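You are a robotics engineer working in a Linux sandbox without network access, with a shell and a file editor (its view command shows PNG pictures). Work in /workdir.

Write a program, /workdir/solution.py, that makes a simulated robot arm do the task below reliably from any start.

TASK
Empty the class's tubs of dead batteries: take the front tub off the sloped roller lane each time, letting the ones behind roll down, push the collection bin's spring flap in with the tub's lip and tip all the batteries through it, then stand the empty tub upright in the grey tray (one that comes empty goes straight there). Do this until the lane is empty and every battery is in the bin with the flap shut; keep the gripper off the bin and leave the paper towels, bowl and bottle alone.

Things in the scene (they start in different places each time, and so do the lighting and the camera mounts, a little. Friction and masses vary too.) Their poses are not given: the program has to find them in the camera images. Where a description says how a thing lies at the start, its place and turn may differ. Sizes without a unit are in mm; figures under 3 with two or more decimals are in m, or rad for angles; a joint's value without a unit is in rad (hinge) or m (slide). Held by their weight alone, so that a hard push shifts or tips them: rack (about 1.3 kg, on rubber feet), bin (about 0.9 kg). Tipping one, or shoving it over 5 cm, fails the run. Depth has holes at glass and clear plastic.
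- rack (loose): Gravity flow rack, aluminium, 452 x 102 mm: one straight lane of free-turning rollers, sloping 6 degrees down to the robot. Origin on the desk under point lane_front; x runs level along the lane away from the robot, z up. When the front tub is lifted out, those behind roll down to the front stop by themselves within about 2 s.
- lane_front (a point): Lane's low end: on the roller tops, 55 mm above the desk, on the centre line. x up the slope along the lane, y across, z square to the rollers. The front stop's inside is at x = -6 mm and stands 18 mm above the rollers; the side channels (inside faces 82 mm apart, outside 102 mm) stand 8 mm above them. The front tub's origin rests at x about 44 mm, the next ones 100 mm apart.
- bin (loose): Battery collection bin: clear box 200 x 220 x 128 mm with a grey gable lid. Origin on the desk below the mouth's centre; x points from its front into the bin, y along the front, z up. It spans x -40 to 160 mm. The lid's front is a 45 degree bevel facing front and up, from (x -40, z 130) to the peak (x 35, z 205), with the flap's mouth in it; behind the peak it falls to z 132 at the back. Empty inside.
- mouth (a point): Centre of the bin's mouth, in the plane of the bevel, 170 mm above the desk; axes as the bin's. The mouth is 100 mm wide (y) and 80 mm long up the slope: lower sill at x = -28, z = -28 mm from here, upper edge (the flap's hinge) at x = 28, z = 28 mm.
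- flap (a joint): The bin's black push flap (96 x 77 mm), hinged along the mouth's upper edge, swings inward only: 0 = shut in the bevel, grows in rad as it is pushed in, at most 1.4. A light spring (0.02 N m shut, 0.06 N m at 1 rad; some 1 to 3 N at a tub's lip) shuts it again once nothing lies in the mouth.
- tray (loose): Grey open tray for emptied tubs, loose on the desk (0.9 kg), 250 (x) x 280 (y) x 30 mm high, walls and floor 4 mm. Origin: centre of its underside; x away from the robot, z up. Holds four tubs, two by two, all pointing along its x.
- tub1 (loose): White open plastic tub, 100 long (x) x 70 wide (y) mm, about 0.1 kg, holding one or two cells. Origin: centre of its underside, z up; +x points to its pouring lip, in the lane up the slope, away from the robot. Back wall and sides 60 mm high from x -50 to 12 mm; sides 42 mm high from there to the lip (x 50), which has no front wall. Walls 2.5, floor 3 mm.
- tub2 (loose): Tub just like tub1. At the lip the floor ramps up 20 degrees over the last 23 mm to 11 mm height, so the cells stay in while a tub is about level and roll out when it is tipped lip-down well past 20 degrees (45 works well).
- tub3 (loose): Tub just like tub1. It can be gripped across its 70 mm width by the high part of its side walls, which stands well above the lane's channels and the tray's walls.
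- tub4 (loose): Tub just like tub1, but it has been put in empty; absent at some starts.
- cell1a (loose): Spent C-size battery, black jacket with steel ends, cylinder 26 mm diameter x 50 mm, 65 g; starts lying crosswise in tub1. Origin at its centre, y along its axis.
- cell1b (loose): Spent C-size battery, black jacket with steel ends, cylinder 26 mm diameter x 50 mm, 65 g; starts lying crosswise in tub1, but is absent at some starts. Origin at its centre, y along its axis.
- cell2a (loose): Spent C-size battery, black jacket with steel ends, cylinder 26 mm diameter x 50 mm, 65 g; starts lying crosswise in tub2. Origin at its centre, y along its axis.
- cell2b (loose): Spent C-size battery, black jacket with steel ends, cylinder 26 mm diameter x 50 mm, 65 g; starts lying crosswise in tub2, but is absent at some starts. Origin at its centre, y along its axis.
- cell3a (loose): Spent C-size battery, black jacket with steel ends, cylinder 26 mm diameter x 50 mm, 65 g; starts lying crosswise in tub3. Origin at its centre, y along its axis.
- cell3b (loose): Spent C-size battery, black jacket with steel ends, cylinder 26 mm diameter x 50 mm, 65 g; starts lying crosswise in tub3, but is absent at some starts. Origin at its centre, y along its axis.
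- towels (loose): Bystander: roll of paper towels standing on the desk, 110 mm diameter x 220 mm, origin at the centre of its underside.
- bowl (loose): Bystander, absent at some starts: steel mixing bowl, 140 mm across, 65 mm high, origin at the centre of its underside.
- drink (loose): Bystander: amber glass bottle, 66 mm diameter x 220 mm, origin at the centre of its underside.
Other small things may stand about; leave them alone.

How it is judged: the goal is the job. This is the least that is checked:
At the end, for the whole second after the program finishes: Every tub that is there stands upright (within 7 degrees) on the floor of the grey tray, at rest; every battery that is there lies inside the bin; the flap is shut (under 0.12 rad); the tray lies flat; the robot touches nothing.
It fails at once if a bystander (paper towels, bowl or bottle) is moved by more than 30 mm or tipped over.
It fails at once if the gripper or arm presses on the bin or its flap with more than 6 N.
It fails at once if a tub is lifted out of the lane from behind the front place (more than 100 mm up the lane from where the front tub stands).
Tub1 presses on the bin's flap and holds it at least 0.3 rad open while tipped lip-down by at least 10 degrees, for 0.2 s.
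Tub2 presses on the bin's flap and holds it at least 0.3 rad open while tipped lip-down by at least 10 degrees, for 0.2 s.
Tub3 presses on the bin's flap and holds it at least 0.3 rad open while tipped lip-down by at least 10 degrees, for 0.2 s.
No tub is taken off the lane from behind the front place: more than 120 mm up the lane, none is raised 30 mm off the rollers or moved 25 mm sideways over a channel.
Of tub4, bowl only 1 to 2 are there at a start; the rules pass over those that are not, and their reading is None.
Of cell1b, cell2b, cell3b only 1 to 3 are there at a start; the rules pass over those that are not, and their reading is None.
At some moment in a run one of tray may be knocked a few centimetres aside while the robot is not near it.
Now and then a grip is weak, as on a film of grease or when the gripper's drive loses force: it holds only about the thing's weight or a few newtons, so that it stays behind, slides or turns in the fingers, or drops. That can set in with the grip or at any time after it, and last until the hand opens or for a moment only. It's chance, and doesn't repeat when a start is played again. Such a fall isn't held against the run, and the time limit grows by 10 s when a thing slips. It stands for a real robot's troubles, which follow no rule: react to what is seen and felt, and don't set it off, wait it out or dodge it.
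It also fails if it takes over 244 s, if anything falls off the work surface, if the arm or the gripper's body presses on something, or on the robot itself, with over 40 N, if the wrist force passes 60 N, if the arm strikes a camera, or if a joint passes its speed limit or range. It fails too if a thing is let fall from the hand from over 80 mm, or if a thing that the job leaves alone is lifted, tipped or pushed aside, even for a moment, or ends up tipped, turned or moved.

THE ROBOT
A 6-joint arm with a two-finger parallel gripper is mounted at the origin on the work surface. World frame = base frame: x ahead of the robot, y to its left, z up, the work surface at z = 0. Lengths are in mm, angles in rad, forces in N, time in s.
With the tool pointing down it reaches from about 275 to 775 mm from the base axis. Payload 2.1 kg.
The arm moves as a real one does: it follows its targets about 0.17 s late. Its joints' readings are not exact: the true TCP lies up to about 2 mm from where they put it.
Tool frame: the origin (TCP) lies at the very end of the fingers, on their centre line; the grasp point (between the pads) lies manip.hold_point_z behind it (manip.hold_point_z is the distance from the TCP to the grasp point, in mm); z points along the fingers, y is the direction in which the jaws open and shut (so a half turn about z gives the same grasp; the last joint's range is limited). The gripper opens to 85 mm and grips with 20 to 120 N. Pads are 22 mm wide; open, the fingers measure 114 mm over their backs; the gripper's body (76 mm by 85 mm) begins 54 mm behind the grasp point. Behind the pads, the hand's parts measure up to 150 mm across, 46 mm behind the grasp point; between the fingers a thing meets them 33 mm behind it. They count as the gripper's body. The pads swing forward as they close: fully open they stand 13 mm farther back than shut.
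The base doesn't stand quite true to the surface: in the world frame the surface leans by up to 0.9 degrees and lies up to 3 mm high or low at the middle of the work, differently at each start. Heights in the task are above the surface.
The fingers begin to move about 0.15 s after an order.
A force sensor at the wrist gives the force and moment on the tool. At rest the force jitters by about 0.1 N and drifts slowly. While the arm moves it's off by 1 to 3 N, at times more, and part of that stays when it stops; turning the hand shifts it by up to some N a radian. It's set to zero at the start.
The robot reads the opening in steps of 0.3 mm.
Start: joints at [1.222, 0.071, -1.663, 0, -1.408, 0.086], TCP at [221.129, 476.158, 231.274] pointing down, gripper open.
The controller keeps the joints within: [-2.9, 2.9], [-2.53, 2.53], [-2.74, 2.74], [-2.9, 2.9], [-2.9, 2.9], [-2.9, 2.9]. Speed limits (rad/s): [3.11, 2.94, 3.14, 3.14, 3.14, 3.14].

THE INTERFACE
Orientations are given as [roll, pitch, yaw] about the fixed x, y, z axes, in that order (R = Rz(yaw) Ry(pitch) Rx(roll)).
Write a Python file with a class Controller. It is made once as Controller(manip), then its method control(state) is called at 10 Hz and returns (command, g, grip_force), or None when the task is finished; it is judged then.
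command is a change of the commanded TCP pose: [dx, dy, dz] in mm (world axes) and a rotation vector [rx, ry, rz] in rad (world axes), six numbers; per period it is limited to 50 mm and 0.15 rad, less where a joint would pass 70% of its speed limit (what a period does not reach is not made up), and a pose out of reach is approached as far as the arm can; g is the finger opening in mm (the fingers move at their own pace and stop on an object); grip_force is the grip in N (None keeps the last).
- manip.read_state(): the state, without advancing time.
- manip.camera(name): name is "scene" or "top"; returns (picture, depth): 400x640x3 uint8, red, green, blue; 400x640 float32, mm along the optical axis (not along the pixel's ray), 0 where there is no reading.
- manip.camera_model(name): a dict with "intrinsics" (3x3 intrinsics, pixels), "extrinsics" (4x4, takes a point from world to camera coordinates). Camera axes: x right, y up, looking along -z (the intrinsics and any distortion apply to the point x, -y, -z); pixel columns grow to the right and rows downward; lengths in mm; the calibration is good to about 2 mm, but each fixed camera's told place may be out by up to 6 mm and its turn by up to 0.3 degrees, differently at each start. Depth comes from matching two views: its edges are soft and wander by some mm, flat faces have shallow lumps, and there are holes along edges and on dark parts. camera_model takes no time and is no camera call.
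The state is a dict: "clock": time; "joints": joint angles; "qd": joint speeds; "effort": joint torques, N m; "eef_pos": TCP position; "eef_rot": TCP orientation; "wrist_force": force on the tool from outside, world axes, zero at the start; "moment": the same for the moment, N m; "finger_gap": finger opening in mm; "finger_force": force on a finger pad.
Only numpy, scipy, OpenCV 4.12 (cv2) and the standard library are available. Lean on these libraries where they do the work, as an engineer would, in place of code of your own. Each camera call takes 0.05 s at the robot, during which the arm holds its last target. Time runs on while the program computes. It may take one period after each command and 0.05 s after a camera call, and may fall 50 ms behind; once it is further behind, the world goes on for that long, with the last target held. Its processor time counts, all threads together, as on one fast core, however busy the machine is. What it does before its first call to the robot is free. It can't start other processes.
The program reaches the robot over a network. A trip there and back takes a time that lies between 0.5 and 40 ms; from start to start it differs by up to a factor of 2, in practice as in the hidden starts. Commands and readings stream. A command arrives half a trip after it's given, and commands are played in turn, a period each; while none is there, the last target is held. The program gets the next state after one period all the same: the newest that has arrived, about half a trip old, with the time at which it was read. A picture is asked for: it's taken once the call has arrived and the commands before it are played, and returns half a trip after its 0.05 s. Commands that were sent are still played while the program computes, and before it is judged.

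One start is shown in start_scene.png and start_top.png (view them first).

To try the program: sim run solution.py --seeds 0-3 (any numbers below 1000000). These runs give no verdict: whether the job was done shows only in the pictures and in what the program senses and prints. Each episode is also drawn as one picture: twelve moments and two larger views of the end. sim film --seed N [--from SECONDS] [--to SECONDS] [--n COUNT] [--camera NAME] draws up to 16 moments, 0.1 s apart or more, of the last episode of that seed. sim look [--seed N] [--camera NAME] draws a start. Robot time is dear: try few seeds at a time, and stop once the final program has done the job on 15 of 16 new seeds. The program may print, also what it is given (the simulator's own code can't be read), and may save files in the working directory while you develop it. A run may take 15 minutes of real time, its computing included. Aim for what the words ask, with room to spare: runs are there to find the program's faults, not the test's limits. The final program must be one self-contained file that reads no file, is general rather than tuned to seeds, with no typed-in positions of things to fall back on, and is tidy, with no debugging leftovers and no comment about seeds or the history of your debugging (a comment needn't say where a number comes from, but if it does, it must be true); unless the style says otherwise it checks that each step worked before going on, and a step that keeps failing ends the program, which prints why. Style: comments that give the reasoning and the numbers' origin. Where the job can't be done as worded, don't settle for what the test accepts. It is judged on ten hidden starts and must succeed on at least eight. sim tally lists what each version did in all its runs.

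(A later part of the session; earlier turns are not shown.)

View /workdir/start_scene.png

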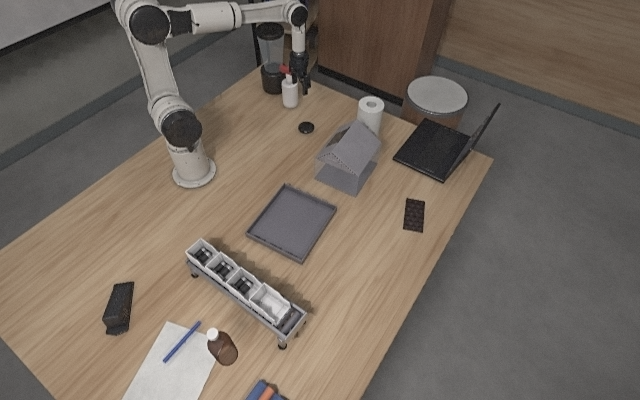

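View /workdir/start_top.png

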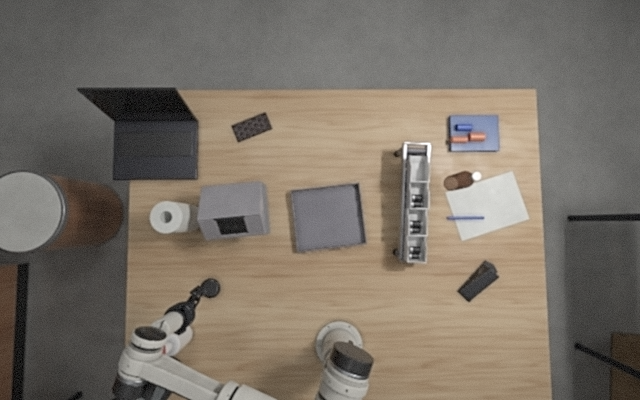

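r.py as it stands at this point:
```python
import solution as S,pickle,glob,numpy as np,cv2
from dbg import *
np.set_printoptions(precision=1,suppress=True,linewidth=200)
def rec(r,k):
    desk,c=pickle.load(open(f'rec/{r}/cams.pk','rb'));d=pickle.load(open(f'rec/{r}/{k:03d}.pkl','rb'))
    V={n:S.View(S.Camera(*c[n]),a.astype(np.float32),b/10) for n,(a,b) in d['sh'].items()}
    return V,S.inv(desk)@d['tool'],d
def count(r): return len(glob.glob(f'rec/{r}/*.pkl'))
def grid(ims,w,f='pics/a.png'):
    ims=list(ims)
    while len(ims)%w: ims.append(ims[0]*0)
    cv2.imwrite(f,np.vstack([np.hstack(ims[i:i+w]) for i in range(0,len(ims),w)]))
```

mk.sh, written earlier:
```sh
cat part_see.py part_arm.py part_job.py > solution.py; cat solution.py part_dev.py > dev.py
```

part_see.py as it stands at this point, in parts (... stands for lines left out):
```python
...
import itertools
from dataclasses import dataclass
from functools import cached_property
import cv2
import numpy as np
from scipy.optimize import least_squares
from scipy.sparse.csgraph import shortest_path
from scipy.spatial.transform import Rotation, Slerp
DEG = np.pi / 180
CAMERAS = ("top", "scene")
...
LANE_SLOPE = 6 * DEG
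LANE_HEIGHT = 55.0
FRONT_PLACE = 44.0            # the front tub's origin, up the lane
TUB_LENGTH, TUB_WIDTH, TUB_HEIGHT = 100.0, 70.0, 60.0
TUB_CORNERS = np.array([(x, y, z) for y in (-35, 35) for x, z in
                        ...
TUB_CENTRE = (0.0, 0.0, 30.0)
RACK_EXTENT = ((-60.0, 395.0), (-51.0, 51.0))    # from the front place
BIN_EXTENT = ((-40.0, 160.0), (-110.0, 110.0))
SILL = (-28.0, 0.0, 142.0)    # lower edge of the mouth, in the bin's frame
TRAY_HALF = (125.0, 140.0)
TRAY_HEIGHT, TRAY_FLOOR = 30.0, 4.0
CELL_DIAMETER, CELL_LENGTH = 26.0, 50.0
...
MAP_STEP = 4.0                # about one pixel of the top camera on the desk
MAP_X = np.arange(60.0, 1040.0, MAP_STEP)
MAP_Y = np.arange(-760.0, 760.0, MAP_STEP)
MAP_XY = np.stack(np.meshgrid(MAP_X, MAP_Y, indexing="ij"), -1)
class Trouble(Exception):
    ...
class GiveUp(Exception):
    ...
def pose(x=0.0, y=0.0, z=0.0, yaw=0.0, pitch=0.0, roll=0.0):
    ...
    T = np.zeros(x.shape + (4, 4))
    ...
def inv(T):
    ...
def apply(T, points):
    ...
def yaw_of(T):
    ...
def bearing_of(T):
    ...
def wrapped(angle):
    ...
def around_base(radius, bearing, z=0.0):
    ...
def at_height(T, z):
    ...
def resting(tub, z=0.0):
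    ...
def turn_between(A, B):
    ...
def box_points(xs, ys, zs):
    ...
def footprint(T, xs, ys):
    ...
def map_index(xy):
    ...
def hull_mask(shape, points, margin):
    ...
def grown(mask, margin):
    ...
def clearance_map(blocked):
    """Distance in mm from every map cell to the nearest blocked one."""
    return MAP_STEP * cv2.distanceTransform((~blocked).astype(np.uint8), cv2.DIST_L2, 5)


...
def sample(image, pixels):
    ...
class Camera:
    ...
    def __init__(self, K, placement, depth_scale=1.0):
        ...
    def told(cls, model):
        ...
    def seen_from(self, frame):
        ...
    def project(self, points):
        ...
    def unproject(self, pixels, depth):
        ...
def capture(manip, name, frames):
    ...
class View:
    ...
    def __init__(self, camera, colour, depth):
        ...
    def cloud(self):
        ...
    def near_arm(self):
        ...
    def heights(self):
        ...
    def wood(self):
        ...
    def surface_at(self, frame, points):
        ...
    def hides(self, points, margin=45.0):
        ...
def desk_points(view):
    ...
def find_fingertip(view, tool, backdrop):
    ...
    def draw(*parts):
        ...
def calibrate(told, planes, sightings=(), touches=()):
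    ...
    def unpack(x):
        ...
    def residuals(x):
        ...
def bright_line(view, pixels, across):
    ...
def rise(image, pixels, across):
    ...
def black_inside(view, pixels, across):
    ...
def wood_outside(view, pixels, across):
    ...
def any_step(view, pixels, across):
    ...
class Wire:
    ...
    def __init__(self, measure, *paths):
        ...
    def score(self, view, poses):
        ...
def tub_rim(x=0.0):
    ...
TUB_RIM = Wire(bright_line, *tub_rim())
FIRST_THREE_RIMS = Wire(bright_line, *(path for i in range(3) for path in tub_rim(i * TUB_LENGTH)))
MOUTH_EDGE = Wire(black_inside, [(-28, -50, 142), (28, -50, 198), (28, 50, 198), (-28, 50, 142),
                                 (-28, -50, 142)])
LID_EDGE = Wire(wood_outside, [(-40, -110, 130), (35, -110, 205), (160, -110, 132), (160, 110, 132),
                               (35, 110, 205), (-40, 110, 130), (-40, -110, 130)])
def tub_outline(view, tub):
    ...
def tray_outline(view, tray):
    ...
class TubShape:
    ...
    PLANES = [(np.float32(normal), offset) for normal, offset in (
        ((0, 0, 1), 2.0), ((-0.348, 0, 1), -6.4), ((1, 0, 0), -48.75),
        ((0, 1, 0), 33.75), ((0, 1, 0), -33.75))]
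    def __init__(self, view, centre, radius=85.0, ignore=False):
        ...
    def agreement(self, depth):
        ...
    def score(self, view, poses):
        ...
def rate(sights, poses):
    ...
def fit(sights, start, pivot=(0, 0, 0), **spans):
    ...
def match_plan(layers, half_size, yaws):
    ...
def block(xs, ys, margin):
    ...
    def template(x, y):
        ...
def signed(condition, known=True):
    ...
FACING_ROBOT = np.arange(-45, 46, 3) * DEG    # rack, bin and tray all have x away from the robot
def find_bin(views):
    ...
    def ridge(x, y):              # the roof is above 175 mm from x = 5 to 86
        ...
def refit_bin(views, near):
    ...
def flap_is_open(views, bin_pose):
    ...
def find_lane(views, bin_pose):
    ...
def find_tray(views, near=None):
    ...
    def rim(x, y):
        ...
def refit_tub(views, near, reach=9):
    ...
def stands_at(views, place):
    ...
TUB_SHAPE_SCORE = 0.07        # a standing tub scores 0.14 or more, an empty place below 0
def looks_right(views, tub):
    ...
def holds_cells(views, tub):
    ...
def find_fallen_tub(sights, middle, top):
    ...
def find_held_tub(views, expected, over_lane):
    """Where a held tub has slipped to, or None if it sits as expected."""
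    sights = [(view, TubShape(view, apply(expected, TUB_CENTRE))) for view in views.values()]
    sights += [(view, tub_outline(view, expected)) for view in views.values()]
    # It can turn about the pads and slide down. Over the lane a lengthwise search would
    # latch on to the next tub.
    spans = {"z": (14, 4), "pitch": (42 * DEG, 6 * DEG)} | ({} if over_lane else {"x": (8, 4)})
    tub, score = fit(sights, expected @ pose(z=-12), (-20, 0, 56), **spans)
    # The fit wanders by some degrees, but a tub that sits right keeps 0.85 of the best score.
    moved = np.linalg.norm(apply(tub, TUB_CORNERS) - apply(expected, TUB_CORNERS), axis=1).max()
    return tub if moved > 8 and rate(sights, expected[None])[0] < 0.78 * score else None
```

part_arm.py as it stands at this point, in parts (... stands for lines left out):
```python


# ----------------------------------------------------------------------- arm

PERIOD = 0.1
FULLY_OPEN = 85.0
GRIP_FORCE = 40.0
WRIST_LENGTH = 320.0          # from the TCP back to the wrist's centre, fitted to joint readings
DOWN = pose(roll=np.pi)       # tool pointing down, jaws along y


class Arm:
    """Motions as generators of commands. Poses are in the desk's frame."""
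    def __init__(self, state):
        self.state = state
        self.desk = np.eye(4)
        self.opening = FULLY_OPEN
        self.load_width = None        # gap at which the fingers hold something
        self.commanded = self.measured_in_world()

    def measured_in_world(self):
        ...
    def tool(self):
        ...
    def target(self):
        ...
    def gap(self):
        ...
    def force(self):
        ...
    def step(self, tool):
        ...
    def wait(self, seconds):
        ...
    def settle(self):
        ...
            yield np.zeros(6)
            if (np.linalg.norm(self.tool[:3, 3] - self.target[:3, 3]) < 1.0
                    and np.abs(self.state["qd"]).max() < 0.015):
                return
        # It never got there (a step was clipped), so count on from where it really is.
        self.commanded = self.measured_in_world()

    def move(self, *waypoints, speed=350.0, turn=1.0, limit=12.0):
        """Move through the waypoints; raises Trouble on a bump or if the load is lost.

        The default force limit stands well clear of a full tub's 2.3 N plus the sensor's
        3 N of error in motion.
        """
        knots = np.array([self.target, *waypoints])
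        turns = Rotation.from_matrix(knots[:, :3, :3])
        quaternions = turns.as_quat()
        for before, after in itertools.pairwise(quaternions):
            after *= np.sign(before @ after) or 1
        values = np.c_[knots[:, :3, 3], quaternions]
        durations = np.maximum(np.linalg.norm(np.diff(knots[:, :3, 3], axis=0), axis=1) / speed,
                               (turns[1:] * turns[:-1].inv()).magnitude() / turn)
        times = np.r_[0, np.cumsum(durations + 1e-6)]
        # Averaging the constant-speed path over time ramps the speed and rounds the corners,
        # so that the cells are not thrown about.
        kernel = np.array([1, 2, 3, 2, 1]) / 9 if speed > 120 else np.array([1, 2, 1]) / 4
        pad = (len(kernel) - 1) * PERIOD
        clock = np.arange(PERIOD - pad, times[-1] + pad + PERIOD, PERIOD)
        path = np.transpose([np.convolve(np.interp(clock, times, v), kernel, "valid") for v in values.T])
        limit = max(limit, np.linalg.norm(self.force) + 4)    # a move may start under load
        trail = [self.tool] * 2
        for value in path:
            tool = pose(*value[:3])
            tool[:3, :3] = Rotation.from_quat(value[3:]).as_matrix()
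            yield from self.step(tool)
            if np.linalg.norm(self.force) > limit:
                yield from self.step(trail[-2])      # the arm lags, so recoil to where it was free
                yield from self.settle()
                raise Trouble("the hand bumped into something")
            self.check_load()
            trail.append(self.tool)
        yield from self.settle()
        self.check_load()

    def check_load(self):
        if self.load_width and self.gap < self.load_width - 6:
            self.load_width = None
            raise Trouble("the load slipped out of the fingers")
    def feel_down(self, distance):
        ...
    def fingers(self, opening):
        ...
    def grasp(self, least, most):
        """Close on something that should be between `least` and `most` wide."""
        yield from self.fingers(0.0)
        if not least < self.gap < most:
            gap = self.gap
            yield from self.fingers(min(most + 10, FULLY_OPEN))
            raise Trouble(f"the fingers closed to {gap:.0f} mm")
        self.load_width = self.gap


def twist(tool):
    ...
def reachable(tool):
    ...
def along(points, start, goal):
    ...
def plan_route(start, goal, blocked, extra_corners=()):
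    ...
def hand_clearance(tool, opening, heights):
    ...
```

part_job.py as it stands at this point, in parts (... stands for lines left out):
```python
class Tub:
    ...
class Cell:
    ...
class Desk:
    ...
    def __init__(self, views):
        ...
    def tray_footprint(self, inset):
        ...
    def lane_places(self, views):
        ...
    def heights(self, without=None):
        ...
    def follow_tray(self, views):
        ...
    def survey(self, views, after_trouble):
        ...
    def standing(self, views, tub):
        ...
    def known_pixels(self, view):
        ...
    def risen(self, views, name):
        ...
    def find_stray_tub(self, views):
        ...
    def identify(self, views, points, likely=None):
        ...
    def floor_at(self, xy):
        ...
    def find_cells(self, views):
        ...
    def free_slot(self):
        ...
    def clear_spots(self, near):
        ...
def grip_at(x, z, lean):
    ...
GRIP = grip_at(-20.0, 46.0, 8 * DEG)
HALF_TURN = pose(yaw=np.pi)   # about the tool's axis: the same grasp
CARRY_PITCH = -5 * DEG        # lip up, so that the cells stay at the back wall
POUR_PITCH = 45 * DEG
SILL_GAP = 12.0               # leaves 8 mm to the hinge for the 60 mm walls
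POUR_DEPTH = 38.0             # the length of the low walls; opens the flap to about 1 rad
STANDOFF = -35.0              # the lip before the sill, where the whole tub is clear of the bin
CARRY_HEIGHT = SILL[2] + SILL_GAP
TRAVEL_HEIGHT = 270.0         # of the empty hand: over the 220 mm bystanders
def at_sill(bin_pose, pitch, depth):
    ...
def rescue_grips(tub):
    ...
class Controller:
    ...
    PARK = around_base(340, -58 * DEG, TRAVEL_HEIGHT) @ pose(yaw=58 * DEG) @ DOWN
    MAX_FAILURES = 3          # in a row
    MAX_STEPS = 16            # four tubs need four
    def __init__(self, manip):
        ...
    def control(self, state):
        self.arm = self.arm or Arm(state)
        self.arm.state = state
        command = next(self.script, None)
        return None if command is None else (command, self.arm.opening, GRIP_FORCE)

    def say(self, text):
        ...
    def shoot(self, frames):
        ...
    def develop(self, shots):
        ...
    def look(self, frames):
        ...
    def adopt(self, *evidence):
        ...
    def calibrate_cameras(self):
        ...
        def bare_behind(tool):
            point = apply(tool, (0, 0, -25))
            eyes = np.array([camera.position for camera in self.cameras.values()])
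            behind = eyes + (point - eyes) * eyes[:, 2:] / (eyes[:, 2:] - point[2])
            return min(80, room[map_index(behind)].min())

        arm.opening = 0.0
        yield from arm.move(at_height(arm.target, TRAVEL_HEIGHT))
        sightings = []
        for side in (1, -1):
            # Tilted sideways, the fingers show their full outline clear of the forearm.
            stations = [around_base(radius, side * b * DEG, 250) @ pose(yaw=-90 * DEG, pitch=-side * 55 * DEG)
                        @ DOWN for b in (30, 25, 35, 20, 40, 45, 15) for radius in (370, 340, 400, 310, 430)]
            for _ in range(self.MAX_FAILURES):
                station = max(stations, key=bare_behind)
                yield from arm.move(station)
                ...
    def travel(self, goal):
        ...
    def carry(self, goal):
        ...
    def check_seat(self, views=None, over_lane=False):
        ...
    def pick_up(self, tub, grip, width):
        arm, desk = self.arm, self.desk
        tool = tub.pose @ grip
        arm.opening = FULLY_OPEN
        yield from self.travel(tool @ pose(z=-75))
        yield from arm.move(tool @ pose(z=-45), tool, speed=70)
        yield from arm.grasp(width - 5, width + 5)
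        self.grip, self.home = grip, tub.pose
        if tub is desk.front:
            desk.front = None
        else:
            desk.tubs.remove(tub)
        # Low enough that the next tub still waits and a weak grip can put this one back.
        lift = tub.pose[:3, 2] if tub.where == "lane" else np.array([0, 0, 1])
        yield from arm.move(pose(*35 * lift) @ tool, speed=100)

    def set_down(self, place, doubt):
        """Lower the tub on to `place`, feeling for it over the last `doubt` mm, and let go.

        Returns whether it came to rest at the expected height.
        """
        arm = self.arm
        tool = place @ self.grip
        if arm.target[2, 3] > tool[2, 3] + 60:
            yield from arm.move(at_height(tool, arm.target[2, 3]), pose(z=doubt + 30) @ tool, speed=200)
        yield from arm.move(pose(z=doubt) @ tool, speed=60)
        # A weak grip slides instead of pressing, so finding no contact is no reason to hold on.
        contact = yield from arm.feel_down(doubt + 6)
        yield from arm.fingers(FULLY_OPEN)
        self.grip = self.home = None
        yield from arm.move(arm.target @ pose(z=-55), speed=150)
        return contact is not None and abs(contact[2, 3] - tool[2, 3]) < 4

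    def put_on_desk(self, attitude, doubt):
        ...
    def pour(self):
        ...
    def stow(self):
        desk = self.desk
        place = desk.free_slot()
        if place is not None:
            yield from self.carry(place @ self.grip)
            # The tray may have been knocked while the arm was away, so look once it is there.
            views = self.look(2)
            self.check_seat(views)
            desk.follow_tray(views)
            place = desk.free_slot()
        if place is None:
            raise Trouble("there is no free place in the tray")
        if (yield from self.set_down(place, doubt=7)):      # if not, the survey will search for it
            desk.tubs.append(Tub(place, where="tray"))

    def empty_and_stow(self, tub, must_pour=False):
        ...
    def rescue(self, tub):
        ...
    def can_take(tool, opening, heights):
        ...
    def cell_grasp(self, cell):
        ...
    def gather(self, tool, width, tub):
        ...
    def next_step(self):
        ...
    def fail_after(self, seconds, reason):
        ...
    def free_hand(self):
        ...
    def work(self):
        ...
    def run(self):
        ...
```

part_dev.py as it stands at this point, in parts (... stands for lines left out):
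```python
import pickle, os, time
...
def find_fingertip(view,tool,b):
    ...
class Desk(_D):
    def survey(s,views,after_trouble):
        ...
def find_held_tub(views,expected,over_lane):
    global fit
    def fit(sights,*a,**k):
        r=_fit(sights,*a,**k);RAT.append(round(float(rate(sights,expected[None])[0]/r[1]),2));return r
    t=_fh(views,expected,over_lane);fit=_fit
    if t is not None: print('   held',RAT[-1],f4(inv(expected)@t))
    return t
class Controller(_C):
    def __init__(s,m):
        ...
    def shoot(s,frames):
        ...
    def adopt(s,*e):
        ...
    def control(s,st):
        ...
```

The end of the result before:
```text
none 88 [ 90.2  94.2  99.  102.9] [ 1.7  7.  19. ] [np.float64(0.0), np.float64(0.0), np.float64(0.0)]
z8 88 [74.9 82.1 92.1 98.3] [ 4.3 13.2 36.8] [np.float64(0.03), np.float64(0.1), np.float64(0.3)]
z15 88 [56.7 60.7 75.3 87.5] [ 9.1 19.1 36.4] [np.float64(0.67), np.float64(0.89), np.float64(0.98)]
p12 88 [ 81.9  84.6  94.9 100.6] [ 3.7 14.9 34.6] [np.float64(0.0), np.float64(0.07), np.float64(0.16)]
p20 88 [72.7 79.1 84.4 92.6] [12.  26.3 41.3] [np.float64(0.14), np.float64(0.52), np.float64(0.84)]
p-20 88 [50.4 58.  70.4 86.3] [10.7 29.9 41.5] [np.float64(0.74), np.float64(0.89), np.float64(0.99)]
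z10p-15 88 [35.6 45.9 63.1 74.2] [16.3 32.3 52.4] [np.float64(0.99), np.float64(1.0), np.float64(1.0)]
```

```bash
cd /workdir; python3 - <<'E'
s=open('part_see.py').read()
a=s.index("    # It can turn about the pads")
s=s[:a]+'''    # Unslipped, it is still seen up to 3 mm off, which is what the calibration leaves.
    seated, seated_score = fit(sights, expected, x=(3, 3), y=(3, 3), z=(3, 3))
    # It can turn about the pads and slide down. Over the lane a lengthwise search would
    # latch on to the next tub.
    spans = {"z": (14, 4), "pitch": (42 * DEG, 6 * DEG)} | ({} if over_lane else {"x": (8, 4)})
    tub, score = fit(sights, expected @ pose(y=(inv(expected) @ seated)[1, 3], z=-12), (-20, 0, 56), **spans)
    # The free fit wanders by 10 degrees, but a seated tub keeps 0.9 of its score. So this
    # finds slides from about 15 mm and turns from about 20 degrees.
    return tub @ pose(y=-(inv(expected) @ seated)[1, 3]) if seated_score < 0.85 * score else None
'''
s=s.replace('''    seated, seated_score = fit(sights, expected, x=(3, 3), y=(3, 3), z=(3, 3))
''','''    seated, seated_score = fit(sights, expected, x=(3, 3), y=(3, 3), z=(3, 3))
    aside = (inv(expected) @ seated)[1, 3]
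''').replace("pose(y=(inv(expected) @ seated)[1, 3], z=-12)","pose(y=aside, z=-12)").replace("pose(y=-(inv(expected) @ seated)[1, 3])","pose(y=-aside)")
s=s.replace("    return MAP_STEP * cv2.distanceTransform((~blocked).astype(np.uint8), cv2.DIST_L2, 5)","    cells = cv2.distanceTransform((~blocked).astype(np.uint8), cv2.DIST_L2, 5)\n    return MAP_STEP * np.minimum(cells, len(MAP_Y))      # finite even if nothing is blocked")
open('part_see.py','w').write(s)
s=open('part_arm.py').read()
s=s.replace("GRIP_FORCE = 40.0","FIRM_GRIP, LIGHT_GRIP = 40.0, 20.0    # N; a full tub weighs 2.3")
s=s.replace("        self.opening = FULLY_OPEN\n","        self.opening, self.grip_force = FULLY_OPEN, FIRM_GRIP\n")
s=s.replace("        yield from self.fingers(0.0)\n","        self.grip_force = FIRM_GRIP\n        yield from self.fingers(0.0)\n")
s=s.replace('''        yield from self.settle()
        self.check_load()
''','''        yield from self.settle()
        self.check_load()
        miss = np.linalg.norm(self.tool[:3, 3] - knots[-1, :3, 3])
        if miss > 3 or np.linalg.norm(turn_between(self.tool, knots[-1])) > 2 * DEG:
            if not make_up:
                raise Trouble("the arm cannot reach the pose")
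            yield from self.move(knots[-1], speed=speed / 2, turn=turn / 2, limit=limit, make_up=False)
''').replace("limit=12.0):","limit=12.0, make_up=True):")
s=s.replace('''        3 N of error in motion.
''','''        3 N of error in motion. What a joint's speed limit clips is made up once, slowly.
''')
open('part_arm.py','w').write(s)
s=open('part_job.py').read()
s=s.replace("self.arm.opening, GRIP_FORCE)","self.arm.opening, self.arm.grip_force)")
s=s.replace("yield from arm.move(station)","yield from arm.move(station, speed=270, turn=0.9)")
s=s.replace('''        yield from arm.move(pose(z=doubt) @ tool, speed=60)
''','''        # Should it meet something early, a light grip lets it slide before the force is high.
        arm.grip_force = LIGHT_GRIP
        yield from arm.move(pose(z=doubt) @ tool, speed=50)
''')
s=s.replace('''        if (yield from self.set_down(place, doubt=7)):      # if not, the survey will search for it''','''        # Close to the base, a tub set down lip first keeps the wrist 50 mm farther out.
        held = place if reachable(place @ self.grip) else resting(place @ pose(pitch=9 * DEG), TRAY_FLOOR)
        if (yield from self.set_down(held, doubt=8)):       # if not, the survey will search for it''')
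open('part_job.py','w').write(s)
s=open('part_dev.py').read()
a=s.index("    def fit(sights,*a");b=s.index("    if t is not None")
s=s[:a]+'''    sc=[]
    def fit(sights,*a,**k):
        r=_fit(sights,*a,**k);sc.append(r[1]);return r
    t=_fh(views,expected,over_lane);fit=_fit;RAT.append(round(float(sc[0]/sc[1]),2))
'''+s[b:]
open('part_dev.py','w').write(s)
E
cat > part_fault.py <<'E'

_C2=Controller
class Controller(_C2):
    """FAULTS: {index of lane pick: (phase, delay)}"""
    n=-1; at=None; until=0
    def arm_fault(s,phase):
        f=FAULTS.get(s.n)
        if f and f[0]==phase: s.at=s.arm.state['clock']+f[1]; del FAULTS[s.n]
    def pick_up(s,tub,grip,width):
        if tub.where=='lane': s.n+=1
        f=FAULTS.get(s.n)
        if f and f[0]=='turn':
            del FAULTS[s.n]; yield from super().pick_up(tub,grip_at(-20,46+f[2],(8+f[1])*DEG),width); s.grip=grip; print('INJECT turn'); return
        g=s.arm.grasp
        def grasp(a,b):
            yield from g(a,b); s.arm_fault('lift')
        s.arm.grasp=grasp
        try: yield from super().pick_up(tub,grip,width)
        finally: del s.arm.grasp
    def carry(s,goal):
        s.arm_fault('carry' if s.pour_owed else 'empty'); yield from super().carry(goal)
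        if s.pour_owed: s.arm_fault('bin')
    def control(s,st):
        r=super().control(st)
        if r is None: return r
        if s.at is not None and st['clock']>=s.at: s.at=None; s.until=st['clock']+.45; print('INJECT',round(st['clock'],1),s.arm.tool[:3,3].round())
        return (r[0],76.,r[2]) if st['clock']<s.until else r
E
cat > mkf.sh <<'E'
sh mk.sh; (cat dev.py; echo "FAULTS=$2"; cat part_fault.py) > $1
E
sh mkf.sh fa.py "{0:('lift',0.),1:('carry',1.4),2:('turn',25,4)}"; sh mkf.sh fb.py "{0:('bin',.5),1:('empty',.9)}"
(sim run fa.py --seeds 7-7 > oa.txt 2>&1 &  sim run fb.py --seeds 8-8 > ob.txt 2>&1; wait); cat oa.txt ob.txt
```

```text
seed 7: stopped at 24.11 s: the force at the wrist passed 60 N (24.11 s, 1.04 s of it while the program computed)
  peaks (forces smoothed over 0.04 s; joint_speed as a share of its limit): {'wrist_N': 60.05, 'joint_speed': 0.61}
  printed:
    /workdir/rec/8
       survey 4 lane tray [424, 78, 0, -3] [] [] 
      17.5 s  taking a loaded tub from the lane
    INJECT 23.0 [ 430. -227.   78.]
seed 7 drawn, picture: /workdir/pics/film_23_7.png
1 run
seed 8: ran (150.6 s, 8.52 s of it while the program computed)
  peaks (forces smoothed over 0.04 s; joint_speed as a share of its limit): {'wrist_N': 19.79, 'joint_speed': 0.53}
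  printed:
    /workdir/rec/7
       survey 4 lane tray [429, 219, 0, -4] [] [] 
      18.2 s  taking a loaded tub from the lane
    INJECT 27.2 [366. -97. 167.]
      28.1 s  the load slipped out of the fingers
       survey 3 lane tray [450, 256, 0, -3] [('desk', 1, [393, -91, 0, -18, 0])] [] 
      30.9 s  taking a loaded tub from the desk
       survey 3 lane tray [450, 256, 0, -3] [('tray', 0, [62, 60, 4, 1, 0])] [] 
      59.5 s  taking a loaded tub from the lane
    INJECT 77.3 [352. -59. 175.]
      78.1 s  the load slipped out of the fingers
       survey 2 lane tray [450, 256, 0, -3] [('tray', 0, [62, 61, 4, 1, 0]), ('desk', 0, [381, 12, 0, 7, 0])] [] 
      81.5 s  taking an empty tub from the desk
       survey 2 lane tray [450, 256, 0, -3] [('tray', 0, [62, 61, 4, 1, 0]), ('tray', 0, [64, -55, 4, 2, 0])] [] 
     101.1 s  taking a loaded tub from the lane
       survey 1 lane tray [449, 256, 0, -3] [('tray', 0, [63, 60, 4, 1, 0]), ('tray', 0, [65, -55, 4, 2, 0]), ('tray', 0, [-59, 60, 4, 0, 0])] [] 
     129.4 s  taking an empty tub from the lane
       survey 0 None tray [448, 256, 0, -3] [('tray', 0, [64, 60, 4, 1, 0]), ('tray', 0, [65, -56, 4, 2, 0]), ('tray', 0, [-59, 60, 4, 1, 0]), ('tray', 0, [-59, -58, 4, 2, 0])] [] 
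     148.4 s  done: 4 empty tubs in the tray, lane empty, flap shut
    ratios [1.01, 1.01, 0.97, 1.0, 0.99, 1.0, 0.96, 0.95, 1.0, 1.0, 0.94, 0.97, 0.92, 1.02, 1.0] q3min -2.46
seed 8 drawn, picture: /workdir/pics/film_22_8.png
1 run
```

```bash
cd /workdir; sim film --seed 7 --from 22.9 --to 24.1 --n 12; ls rec/8; python3 - <<'E'
import pickle,numpy as np
np.set_printoptions(precision=1,suppress=True)
log=pickle.load(open('rec/7/log.pk','rb'))
for l in log:
    if 22.6<l['clock']<24.6 or 27.1<l['clock']<28.4: print(round(l['clock'],1),l['eef_pos'],round(l['finger_gap'],1),round(l['finger_force'],1),l['wrist_force'])
E
```

```text
picture: /workdir/pics/part_0_7.png
000.pkl
001.pkl
002.pkl
003.pkl
cams.pk
log.pk
22.7 [ 382.4 -330.3   84.6] 85.1 0.0 [-0.2  0.8 -1. ]
22.8 [ 383.2 -330.1   80.8] 85.1 0.0 [-0.3  0.3 -0.2]
22.9 [ 383.7 -330.2   79.5] 85.1 0.0 [-0.2  0.7  0. ]
23.0 [ 383.9 -330.4   79.4] 85.1 0.0 [-0.4  0.9  0.2]
23.1 [ 384.  -330.5   79.4] 85.1 0.0 [-0.6  0.9  0.3]
23.2 [ 384.  -330.5   79.3] 84.4 0.0 [-0.5  1.   0. ]
23.3 [ 383.9 -330.4   79.1] 71.7 0.0 [-0.6  1.   0.1]
23.4 [ 384.1 -330.5   79.3] 69.7 43.6 [-2.3  2.2 11.7]
23.5 [ 384.1 -330.5   79.3] 69.7 43.6 [-2.4  2.1 11.6]
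23.6 [ 384.1 -330.5   79.3] 69.7 43.6 [-2.5  2.2 11.2]
23.7 [ 384.  -330.3   79.4] 69.3 45.1 [-0.9  0.2  0.2]
23.8 [ 383.5 -329.5   81.7] 69.3 46.3 [ 6.4  1.3 -3.3]
23.9 [ 382.8 -329.    89. ] 69.3 46.3 [ 2.3  0.5 -2.8]
24.0 [ 381.9 -329.8   98.7] 69.3 46.2 [-2.1 -0.1 -1.9]
24.1 [ 381.3 -330.4  107. ] 69.3 46.2 [-0.9  0.3 -1.7]
24.2 [ 380.9 -330.7  111.7] 69.3 46.2 [-1.6  0.7 -1.9]
24.3 [ 380.6 -330.5  113.1] 69.3 46.2 [-0.8  0.8 -2.2]
24.4 [ 380.4 -330.4  113.3] 69.3 46.2 [-1.   1.1 -2.3]
27.1 [367.3 -97.2 170.2] 69.3 46.3 [ 0.4  1.  -2. ]
27.2 [367.1 -97.2 167.3] 69.3 46.3 [-0.4  1.4 -2.1]
27.4 [367.3 -97.2 166.5] 69.3 46.3 [ 0.   1.5 -2. ]
27.8 [367.6 -97.2 166.4] 76.0 0.0 [-0.3  1.5 -0.1]
27.9 [367.7 -97.  166. ] 76.0 0.0 [-0.4  1.2 -0.4]
27.9 [370.5 -96.7 166.6] 75.4 0.0 [-1.2  1.4 -0.3]
28.1 [376.1 -96.7 167.5] 62.0 0.0 [-1.3  1.5 -0.2]
28.1 [382.8 -96.6 167.9] 47.2 0.0 [-1.4  0.9 -0.3]
28.2 [387.6 -96.4 168.1] 31.5 0.0 [-0.3  0.9 -0.8]
28.4 [387.8 -96.4 171.4] 16.4 0.0 [-0.1  1.1 -1.3]
```

View /workdir/pics/part_0_7.png

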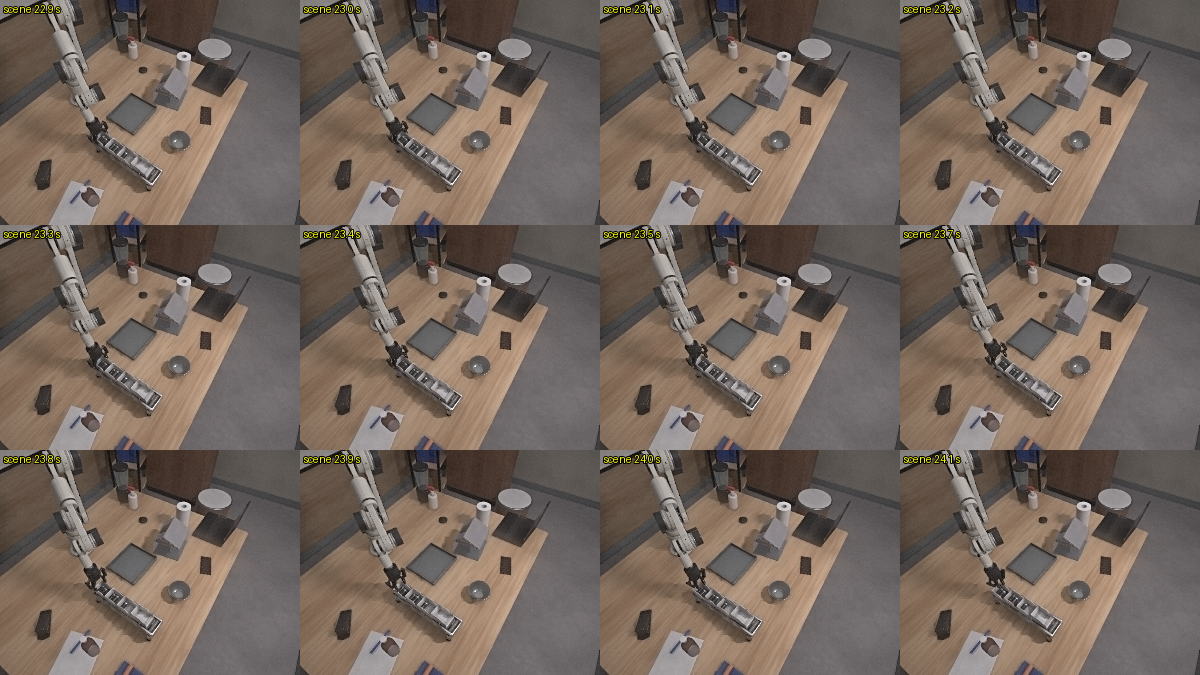

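```bash
cd /workdir; python3 - <<'E'
s=open('part_arm.py').read()
s=s.replace("        trail = [self.tool] * 2\n","").replace("            trail.append(self.tool)\n","")
s=s.replace("""                yield from self.step(trail[-2])      # the arm lags, so recoil to where it was free
""","""                # The target is ahead of the lagging arm: pull it back, and give way by 3 mm.
                yield from self.step(pose(*3 * self.force / np.linalg.norm(self.force)) @ self.tool)
""")
s=s.replace('''        yield from self.fingers(0.0)
        if not least < self.gap < most:''','''        # Not fully shut: fingers that lose their load would swing forward on to it.
        yield from self.fingers(least - 10)
        if not least < self.gap < most:''')
open('part_arm.py','w').write(s)
s=open('part_job.py').read()
a=s.index("        # Low enough that the next tub");b=s.index("    def set_down")
s=s[:a]+'''        # A trial lift, short enough that the pads stay on the walls of a tub that stays behind.
        # In the lane it also eases the tub 2 mm off the front stop.
        raised = tub.pose @ pose(x=2, z=24) if tub.where == "lane" else pose(z=24) @ tub.pose
        yield from arm.move(raised @ grip, speed=80)

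'''+s[b:]
s=s.replace("yield from arm.move(pose(z=doubt) @ tool, speed=50)","yield from arm.move(at_height(tool, min(tool[2, 3] + doubt, arm.target[2, 3])), speed=50)")
s=s.replace("arm.feel_down(doubt + 6)","arm.feel_down(max(arm.target[2, 3] - tool[2, 3], 0) + 6)")
open('part_job.py','w').write(s)
s=open('part_fault.py').read()
s=s.replace("""    def carry(s,goal):
""","""    def carry(s,goal):
        f=FAULTS.get(s.n)
        if f and f[0]=='tumble':
            del FAULTS[s.n]
            T=resting(s.desk.clear_spots(s.arm.target)[0]@pose(yaw=f[1]*DEG,pitch=f[2]*DEG,roll=f[3]*DEG),f[4])@s.grip
            yield from super().carry(resting(pose(*T[:3,3]))@s.grip)
            yield from s.arm.move(T)
            s.at=0; yield from s.arm.wait(1.2); s.arm.check_load()
""").replace("st['clock']+.45","st['clock']+.6")
open('part_fault.py','w').write(s)
E
sh mkf.sh fa.py "{0:('lift',0.),2:('turn',25,4),4:('bin',3.9)}"; sh mkf.sh fb.py "{0:('tumble',0,0,45,60)}"; sh mkf.sh fc.py "{0:('tumble',0,40,0,40),2:('carry',.9)}"
(sim run fa.py --seeds 7-7 > oa.txt 2>&1 &  sim run fb.py --seeds 9-9 > ob.txt 2>&1 & sim run fc.py --seeds 10-10 > oc.txt 2>&1; wait); cat oa.txt ob.txt oc.txt
```

```text
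seed 7: stopped at 114.80 s: the arm or the gripper's body pressed on something with over 40 N (gripper body on tub3_c2) (114.8 s, 4.38 s of it while the program computed)
  peaks (forces smoothed over 0.04 s; joint_speed as a share of its limit): {'wrist_N': 18.39, 'joint_speed': 0.61}
  printed:
    /workdir/rec/10
       survey 4 lane tray [424, 78, 0, -3] [] [] 
      17.5 s  taking a loaded tub from the lane
    INJECT 23.1 [ 430. -227.   78.]
       held 0.61 [-1, 0, -18, 0, 9]
      28.2 s  the tub has shifted in the fingers
       survey 3 lane tray [424, 78, 0, -3] [('desk', 1, [353, 420, 0, 49, 0])] [] 
      38.9 s  taking a loaded tub from the desk
       survey 3 lane tray [424, 78, 0, -3] [('tray', 0, [60, 59, 4, 0, 0])] [] 
      68.3 s  taking a loaded tub from the lane
       survey 2 lane tray [424, 78, 0, -3] [('tray', 0, [61, 60, 4, 0, 0]), ('tray', 0, [62, -56, 4, 1, 0])] [] 
      97.3 s  taking a loaded tub from the lane
    INJECT turn
       held 0.83 [-12, 0, -13, 0, 12]
     103.0 s  the tub has shifted in the fingers
       survey 2 lane tray [424, 78, 0, -3] [('tray', 0, [61, 59, 4, 0, 0]), ('tray', 0, [62, -56, 4, 1, 0])] [] 
     110.2 s  taking a loaded tub from the lane
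seed 7 drawn, picture: /workdir/pics/film_24_7.png
1 run
seed 9: stopped at 254.01 s: out of time (254.01 s, 9.05 s of it while the program computed)
  peaks (forces smoothed over 0.04 s; joint_speed as a share of its limit): {'wrist_N': 22.37, 'joint_speed': 0.55}
  printed:
    /workdir/rec/9
       survey 4 lane tray [496, 310, 0, -6] [] [] 
      19.8 s  taking a loaded tub from the lane
    INJECT 29.9 [400. -85. 100.]
      31.1 s  the load slipped out of the fingers
       survey 3 lane tray [496, 310, 0, -6] [('desk', 1, [410, -78, 0, -3, 0])] [] 
      34.1 s  taking a loaded tub from the desk
       survey 3 lane tray [463, 275, 0, -6] [('tray', 1, [60, 57, 4, 0, 0])] [] 
      64.4 s  taking a loaded tub from the tray
       survey 3 lane tray [463, 275, 0, -6] [('tray', 1, [59, 57, 4, 0, 0])] [] 
      93.2 s  taking a loaded tub from the tray
       survey 3 lane tray [463, 275, 0, -6] [('tray', 1, [62, 57, 4, 0, 0])] [] 
     124.8 s  taking a loaded tub from the tray
       survey 3 lane tray [463, 275, 0, -6] [('tray', 1, [61, 57, 4, 0, 0])] [] 
     155.2 s  taking a loaded tub from the tray
       survey 3 lane tray [462, 275, 0, -6] [('tray', 1, [62, 58, 4, 1, 0])] [] 
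     185.4 s  taking a loaded tub from the tray
       survey 3 lane tray [463, 275, 0, -6] [('tray', 1, [62, 57, 4, 0, 0])] [] 
     215.7 s  taking a loaded tub from the tray
       survey 3 lane tray [463, 275, 0, -6] [('tray', 1, [62, 56, 4, 0, 0])] [] 
     246.2 s  taking a loaded tub from the tray
seed 9 drawn, picture: /workdir/pics/film_26_9.png
1 run
seed 10: stopped at 25.70 s: the program stopped with an error, or used up its computing time (25.7 s, 1.06 s of it while the program computed)
  peaks (forces smoothed over 0.04 s; joint_speed as a share of its limit): {'wrist_N': 22.69, 'joint_speed': 0.7}
  printed:
    Traceback (most recent call last):
      File "/workdir/fc.py", line 1521, in control
        r=super().control(st)
      File "/workdir/fc.py", line 1486, in control
        s.log.append(st); r=super().control(st)
                            ~~~~~~~~~~~~~~~^^^^
      File "/workdir/fc.py", line 1110, in control
        command = next(self.script, None)
      File "/workdir/fc.py", line 1443, in run
        yield from self.work()
      File "/workdir/fc.py", line 1431, in work
        yield from step
      File "/workdir/fc.py", line 1312, in empty_and_stow
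        yield from self.pour()
      File "/workdir/fc.py", line 1271, in pour
        yield from self.carry(outside)
      File "/workdir/fc.py", line 1514, in carry
        T=resting(s.desk.clear_spots(s.arm.target)[0]@pose(yaw=f[1]*DEG,pitch=f[2]*DEG,roll=f[3]*DEG),f[4])@s.grip
                  ~~~~~~~~~~~~~~~~~~~~~~~~~~~~~~~~^^^
    IndexError: list index out of range
    /workdir/rec/11
       survey 4 lane tray [480, 16, 0, -2] [] [] 
      19.5 s  taking a loaded tub from the lane
seed 10 drawn, picture: /workdir/pics/film_25_10.png
1 run
```

```bash
cd /workdir; wc -l solution.py part_*.py; cat > v9.py <<'E'
from r import *
ims=[]
D=S.Desk(rec(10,3)[0]);n=count(10)
for k in (4,n-2,n-1):
    V,tool,d=rec(10,k);T=tool@S.inv(S.GRIP) if k!=n-1 else D.lane
    ims+=[overlay(S,v,[(S.TUB_RIM,T)],S.apply(T,[0,0,30]),30,8) for v in V.values()]
D.survey(V,True);print(D.front, S.looks_right(V,D.front.pose))
D=S.Desk(rec(9,3)[0])
for k,c in ((5,[410,-78,20]),(10,[520,330,20])):
    V,tool,d=rec(9,k)
    ims+=[overlay(S,v,[],c,30,8) for v in V.values()]
D=S.Desk(rec(11,3)[0]);ims.append(cv2.resize(cv2.cvtColor(((D.heights()>0)*255).astype(np.uint8)[::-1,::-1],cv2.COLOR_GRAY2BGR),(480,480)))
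grid(ims,4)
E
python3 v9.py
```

View /workdir/pics/a.png

```text
  1445 solution.py
   203 part_arm.py
    44 part_dev.py
    34 part_fault.py
   602 part_job.py
   640 part_see.py
  2968 total
Tub(pose=array([[   1. ,    0.1,   -0.1,  451.1],
       [  -0.2,    1. ,    0. , -227.9],
       [   0.1,    0. ,    1. ,   59.7],
       [   0. ,    0. ,    0. ,    1. ]]), loaded=np.True_, where='lane') True
```

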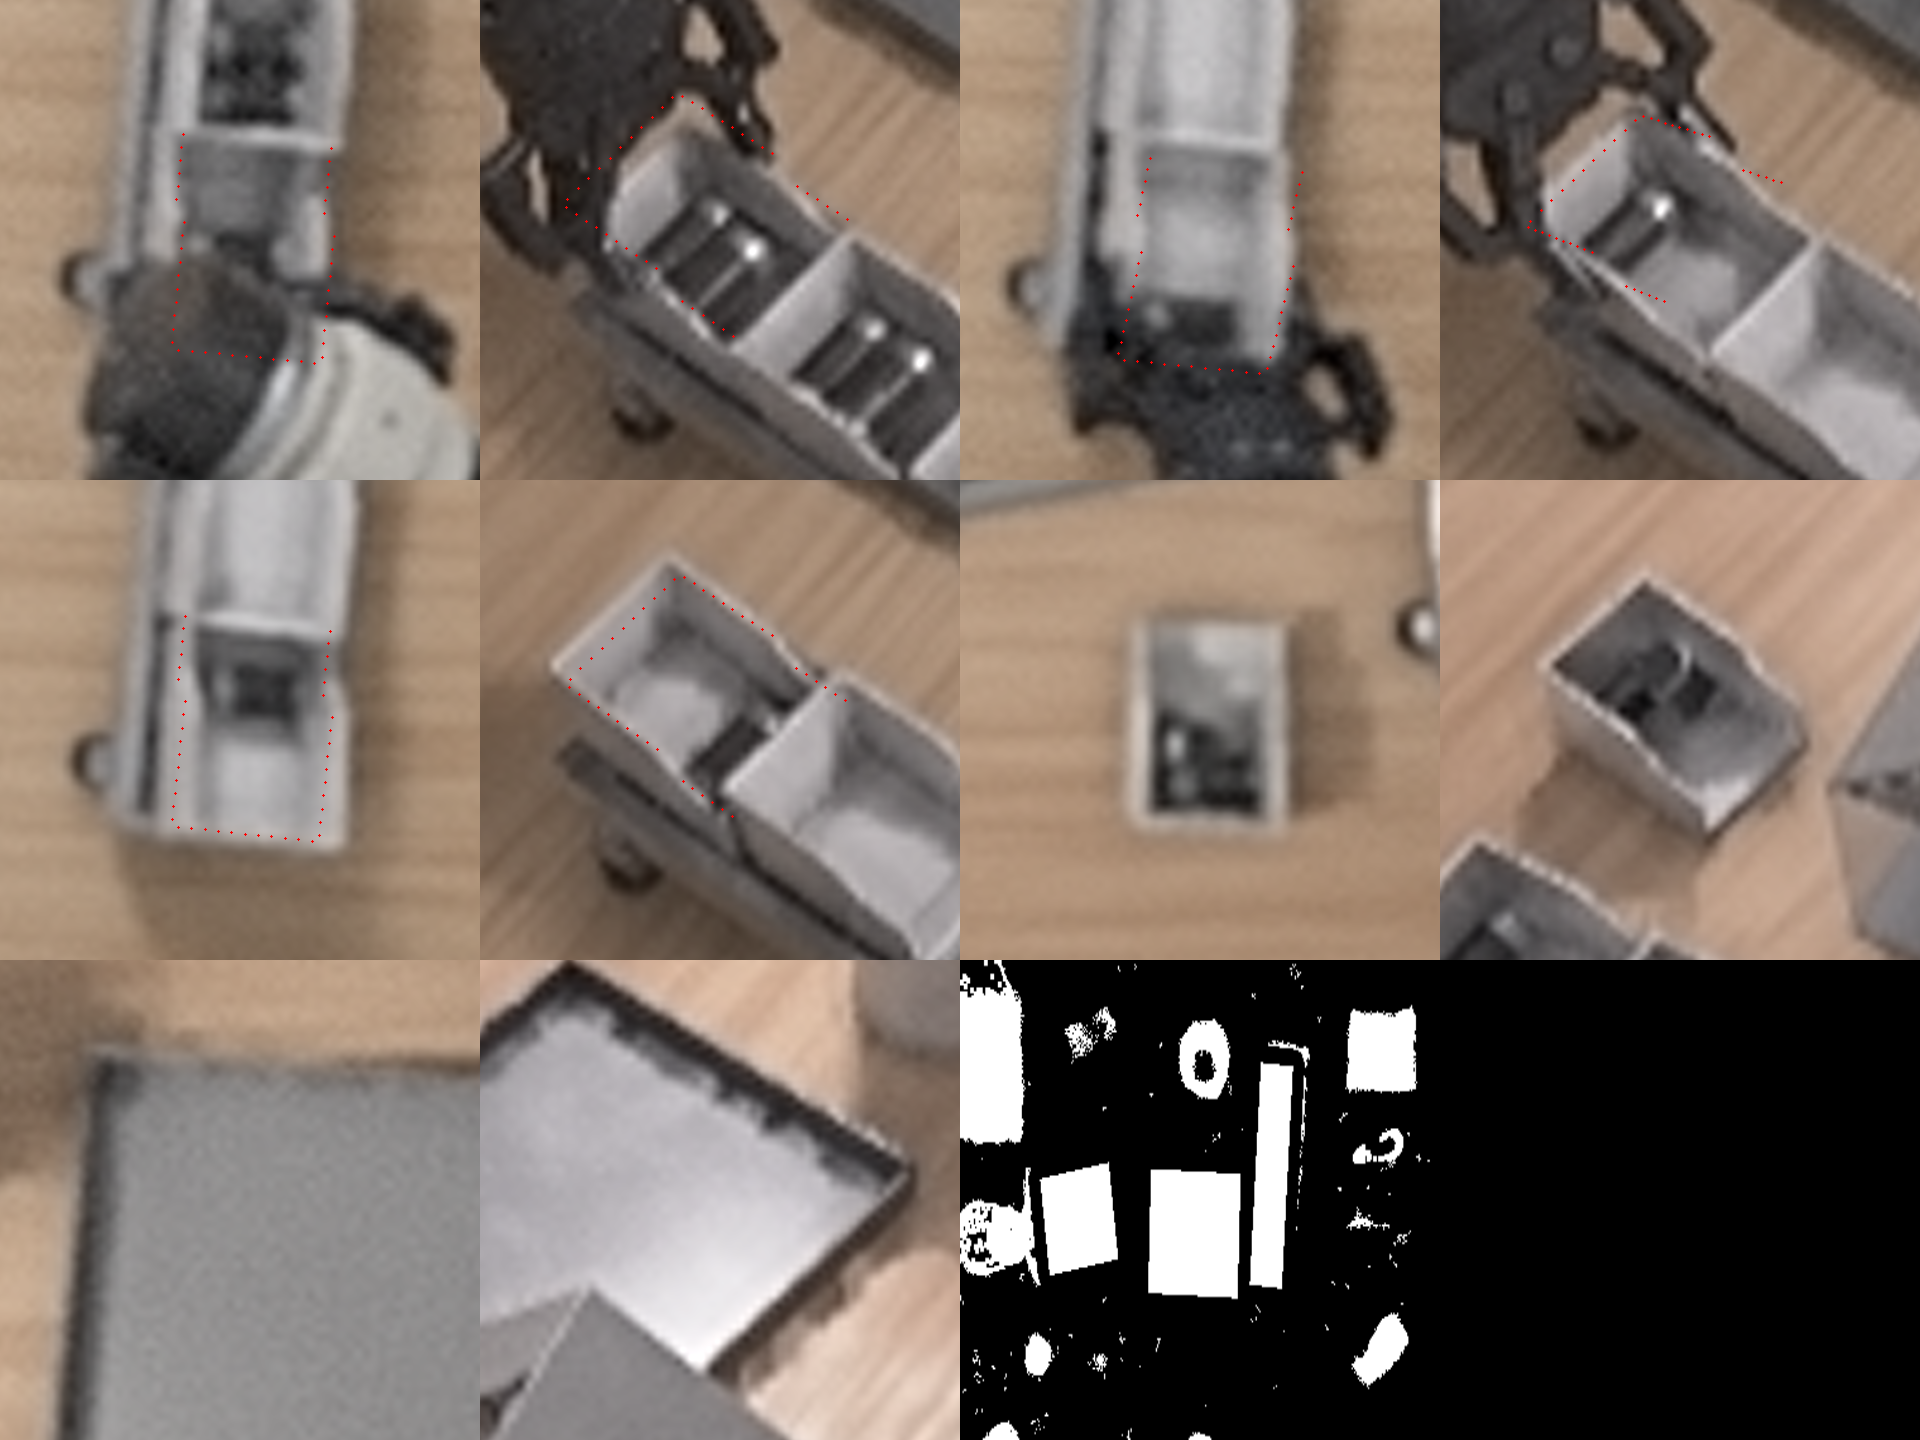

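```bash
cd /workdir; cat > v9.py <<'E'
from r import *
ims=[]
for k in range(count(9)):
    V,tool,d=rec(9,k)
    if k>6 and tool[1,3]<-250 and tool[2,3]>250 and len(ims)<6: ims+=[overlay(S,v,[],[528,325,20],24,10) for v in V.values()]
grid(ims,3)
E
python3 v9.py; cat > t7.py <<'E'
from r import *
def test(V,e):
    o=[]
    for name in('shape+out','rim','all'):
        sights=[]
        if name!='rim': sights+=[(v,S.TubShape(v,S.apply(e,S.TUB_CENTRE))) for v in V.values()]
        if name=='shape+out': sights+=[(v,S.tub_outline(v,e)) for v in V.values()]
        else: sights+=[(v,S.TUB_RIM) for v in V.values()]
        n,s0=S.fit(sights,e,x=(3,3),y=(3,3),z=(3,3))
        t,s=S.fit(sights,e@S.pose(y=(S.inv(e)@n)[1,3],z=-12),(-20,0,56),z=(14,4),pitch=(.31,.105))
        o.append(s0/s)
    return o
out={};per=[]
for r in (1,2,3,4,5,6,7,9,10):
  G=S.GRIP if r>4 else S.grip_at(-22,46,8*S.DEG);D=S.Desk(rec(r,3)[0])
  for k in range(3,count(r)):
    V,tool,d=rec(r,k)
    if tool[1,3]<-250 and tool[2,3]>200 and S.stands_at(V,D.lane):
        T=S.refit_tub(V,D.lane);sights=[(v,m) for v in V.values() for m in(S.TUB_RIM,S.TubShape(v,S.apply(T,S.TUB_CENTRE)))]
        s0=S.fit(sights,T,x=(3,3),z=(3,3))[1]
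        P,s=S.fit(sights,T@S.pose(x=-12,z=10),x=(16,4),z=(12,4),pitch=(.28,.07));d_=S.inv(D.lane)@P
        per.append(round(s0/s,2))
        if s0/s<.9: print(r,k,s0/s,d_[:3,3],np.degrees(-np.arcsin(d_[2,0])))
    if not 65<d['gap']<75: continue
    tub=tool@S.inv(G);P=S.pose(-20,0,44)
    if np.linalg.norm(tub[:3,3]-D.lane[:3,3])>50: continue
    if r==10: print(k,np.round(test(V,tub),2).tolist());continue
    for name,dz,p in(('none',0,0),('z10',10,0),('z20',20,0),('p-15',0,-15)):
        out.setdefault(name,[]).append(test(V,tub@P@S.pose(z=dz,pitch=p*S.DEG)@S.inv(P)))
for n,a in out.items(): print(n,len(a),np.percentile(np.array(a)*100,[0,50,100],axis=0).T.tolist().__repr__()[:0],np.percentile(np.array(a)*100,[0,50,90,100],axis=0).T.round().tolist())
print(np.sort(per)[:8]*100)
E
python3 t7.py
```

View /workdir/pics/a.png

```text
11 [1.0, 0.86, 0.89]
16 [0.83, 0.53, 0.53]
none 28  [[96.0, 101.0, 104.0, 104.0], [57.0, 95.0, 105.0, 118.0], [82.0, 100.0, 108.0, 110.0]]
z10 28  [[80.0, 92.0, 96.0, 98.0], [18.0, 53.0, 68.0, 86.0], [53.0, 71.0, 84.0, 95.0]]
z20 28  [[53.0, 71.0, 81.0, 88.0], [-11.0, 29.0, 70.0, 117.0], [14.0, 32.0, 52.0, 61.0]]
p-15 28  [[76.0, 91.0, 95.0, 100.0], [49.0, 87.0, 109.0, 116.0], [79.0, 86.0, 96.0, 106.0]]
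[95. 96. 96. 96. 98. 98. 98. 98.]
```

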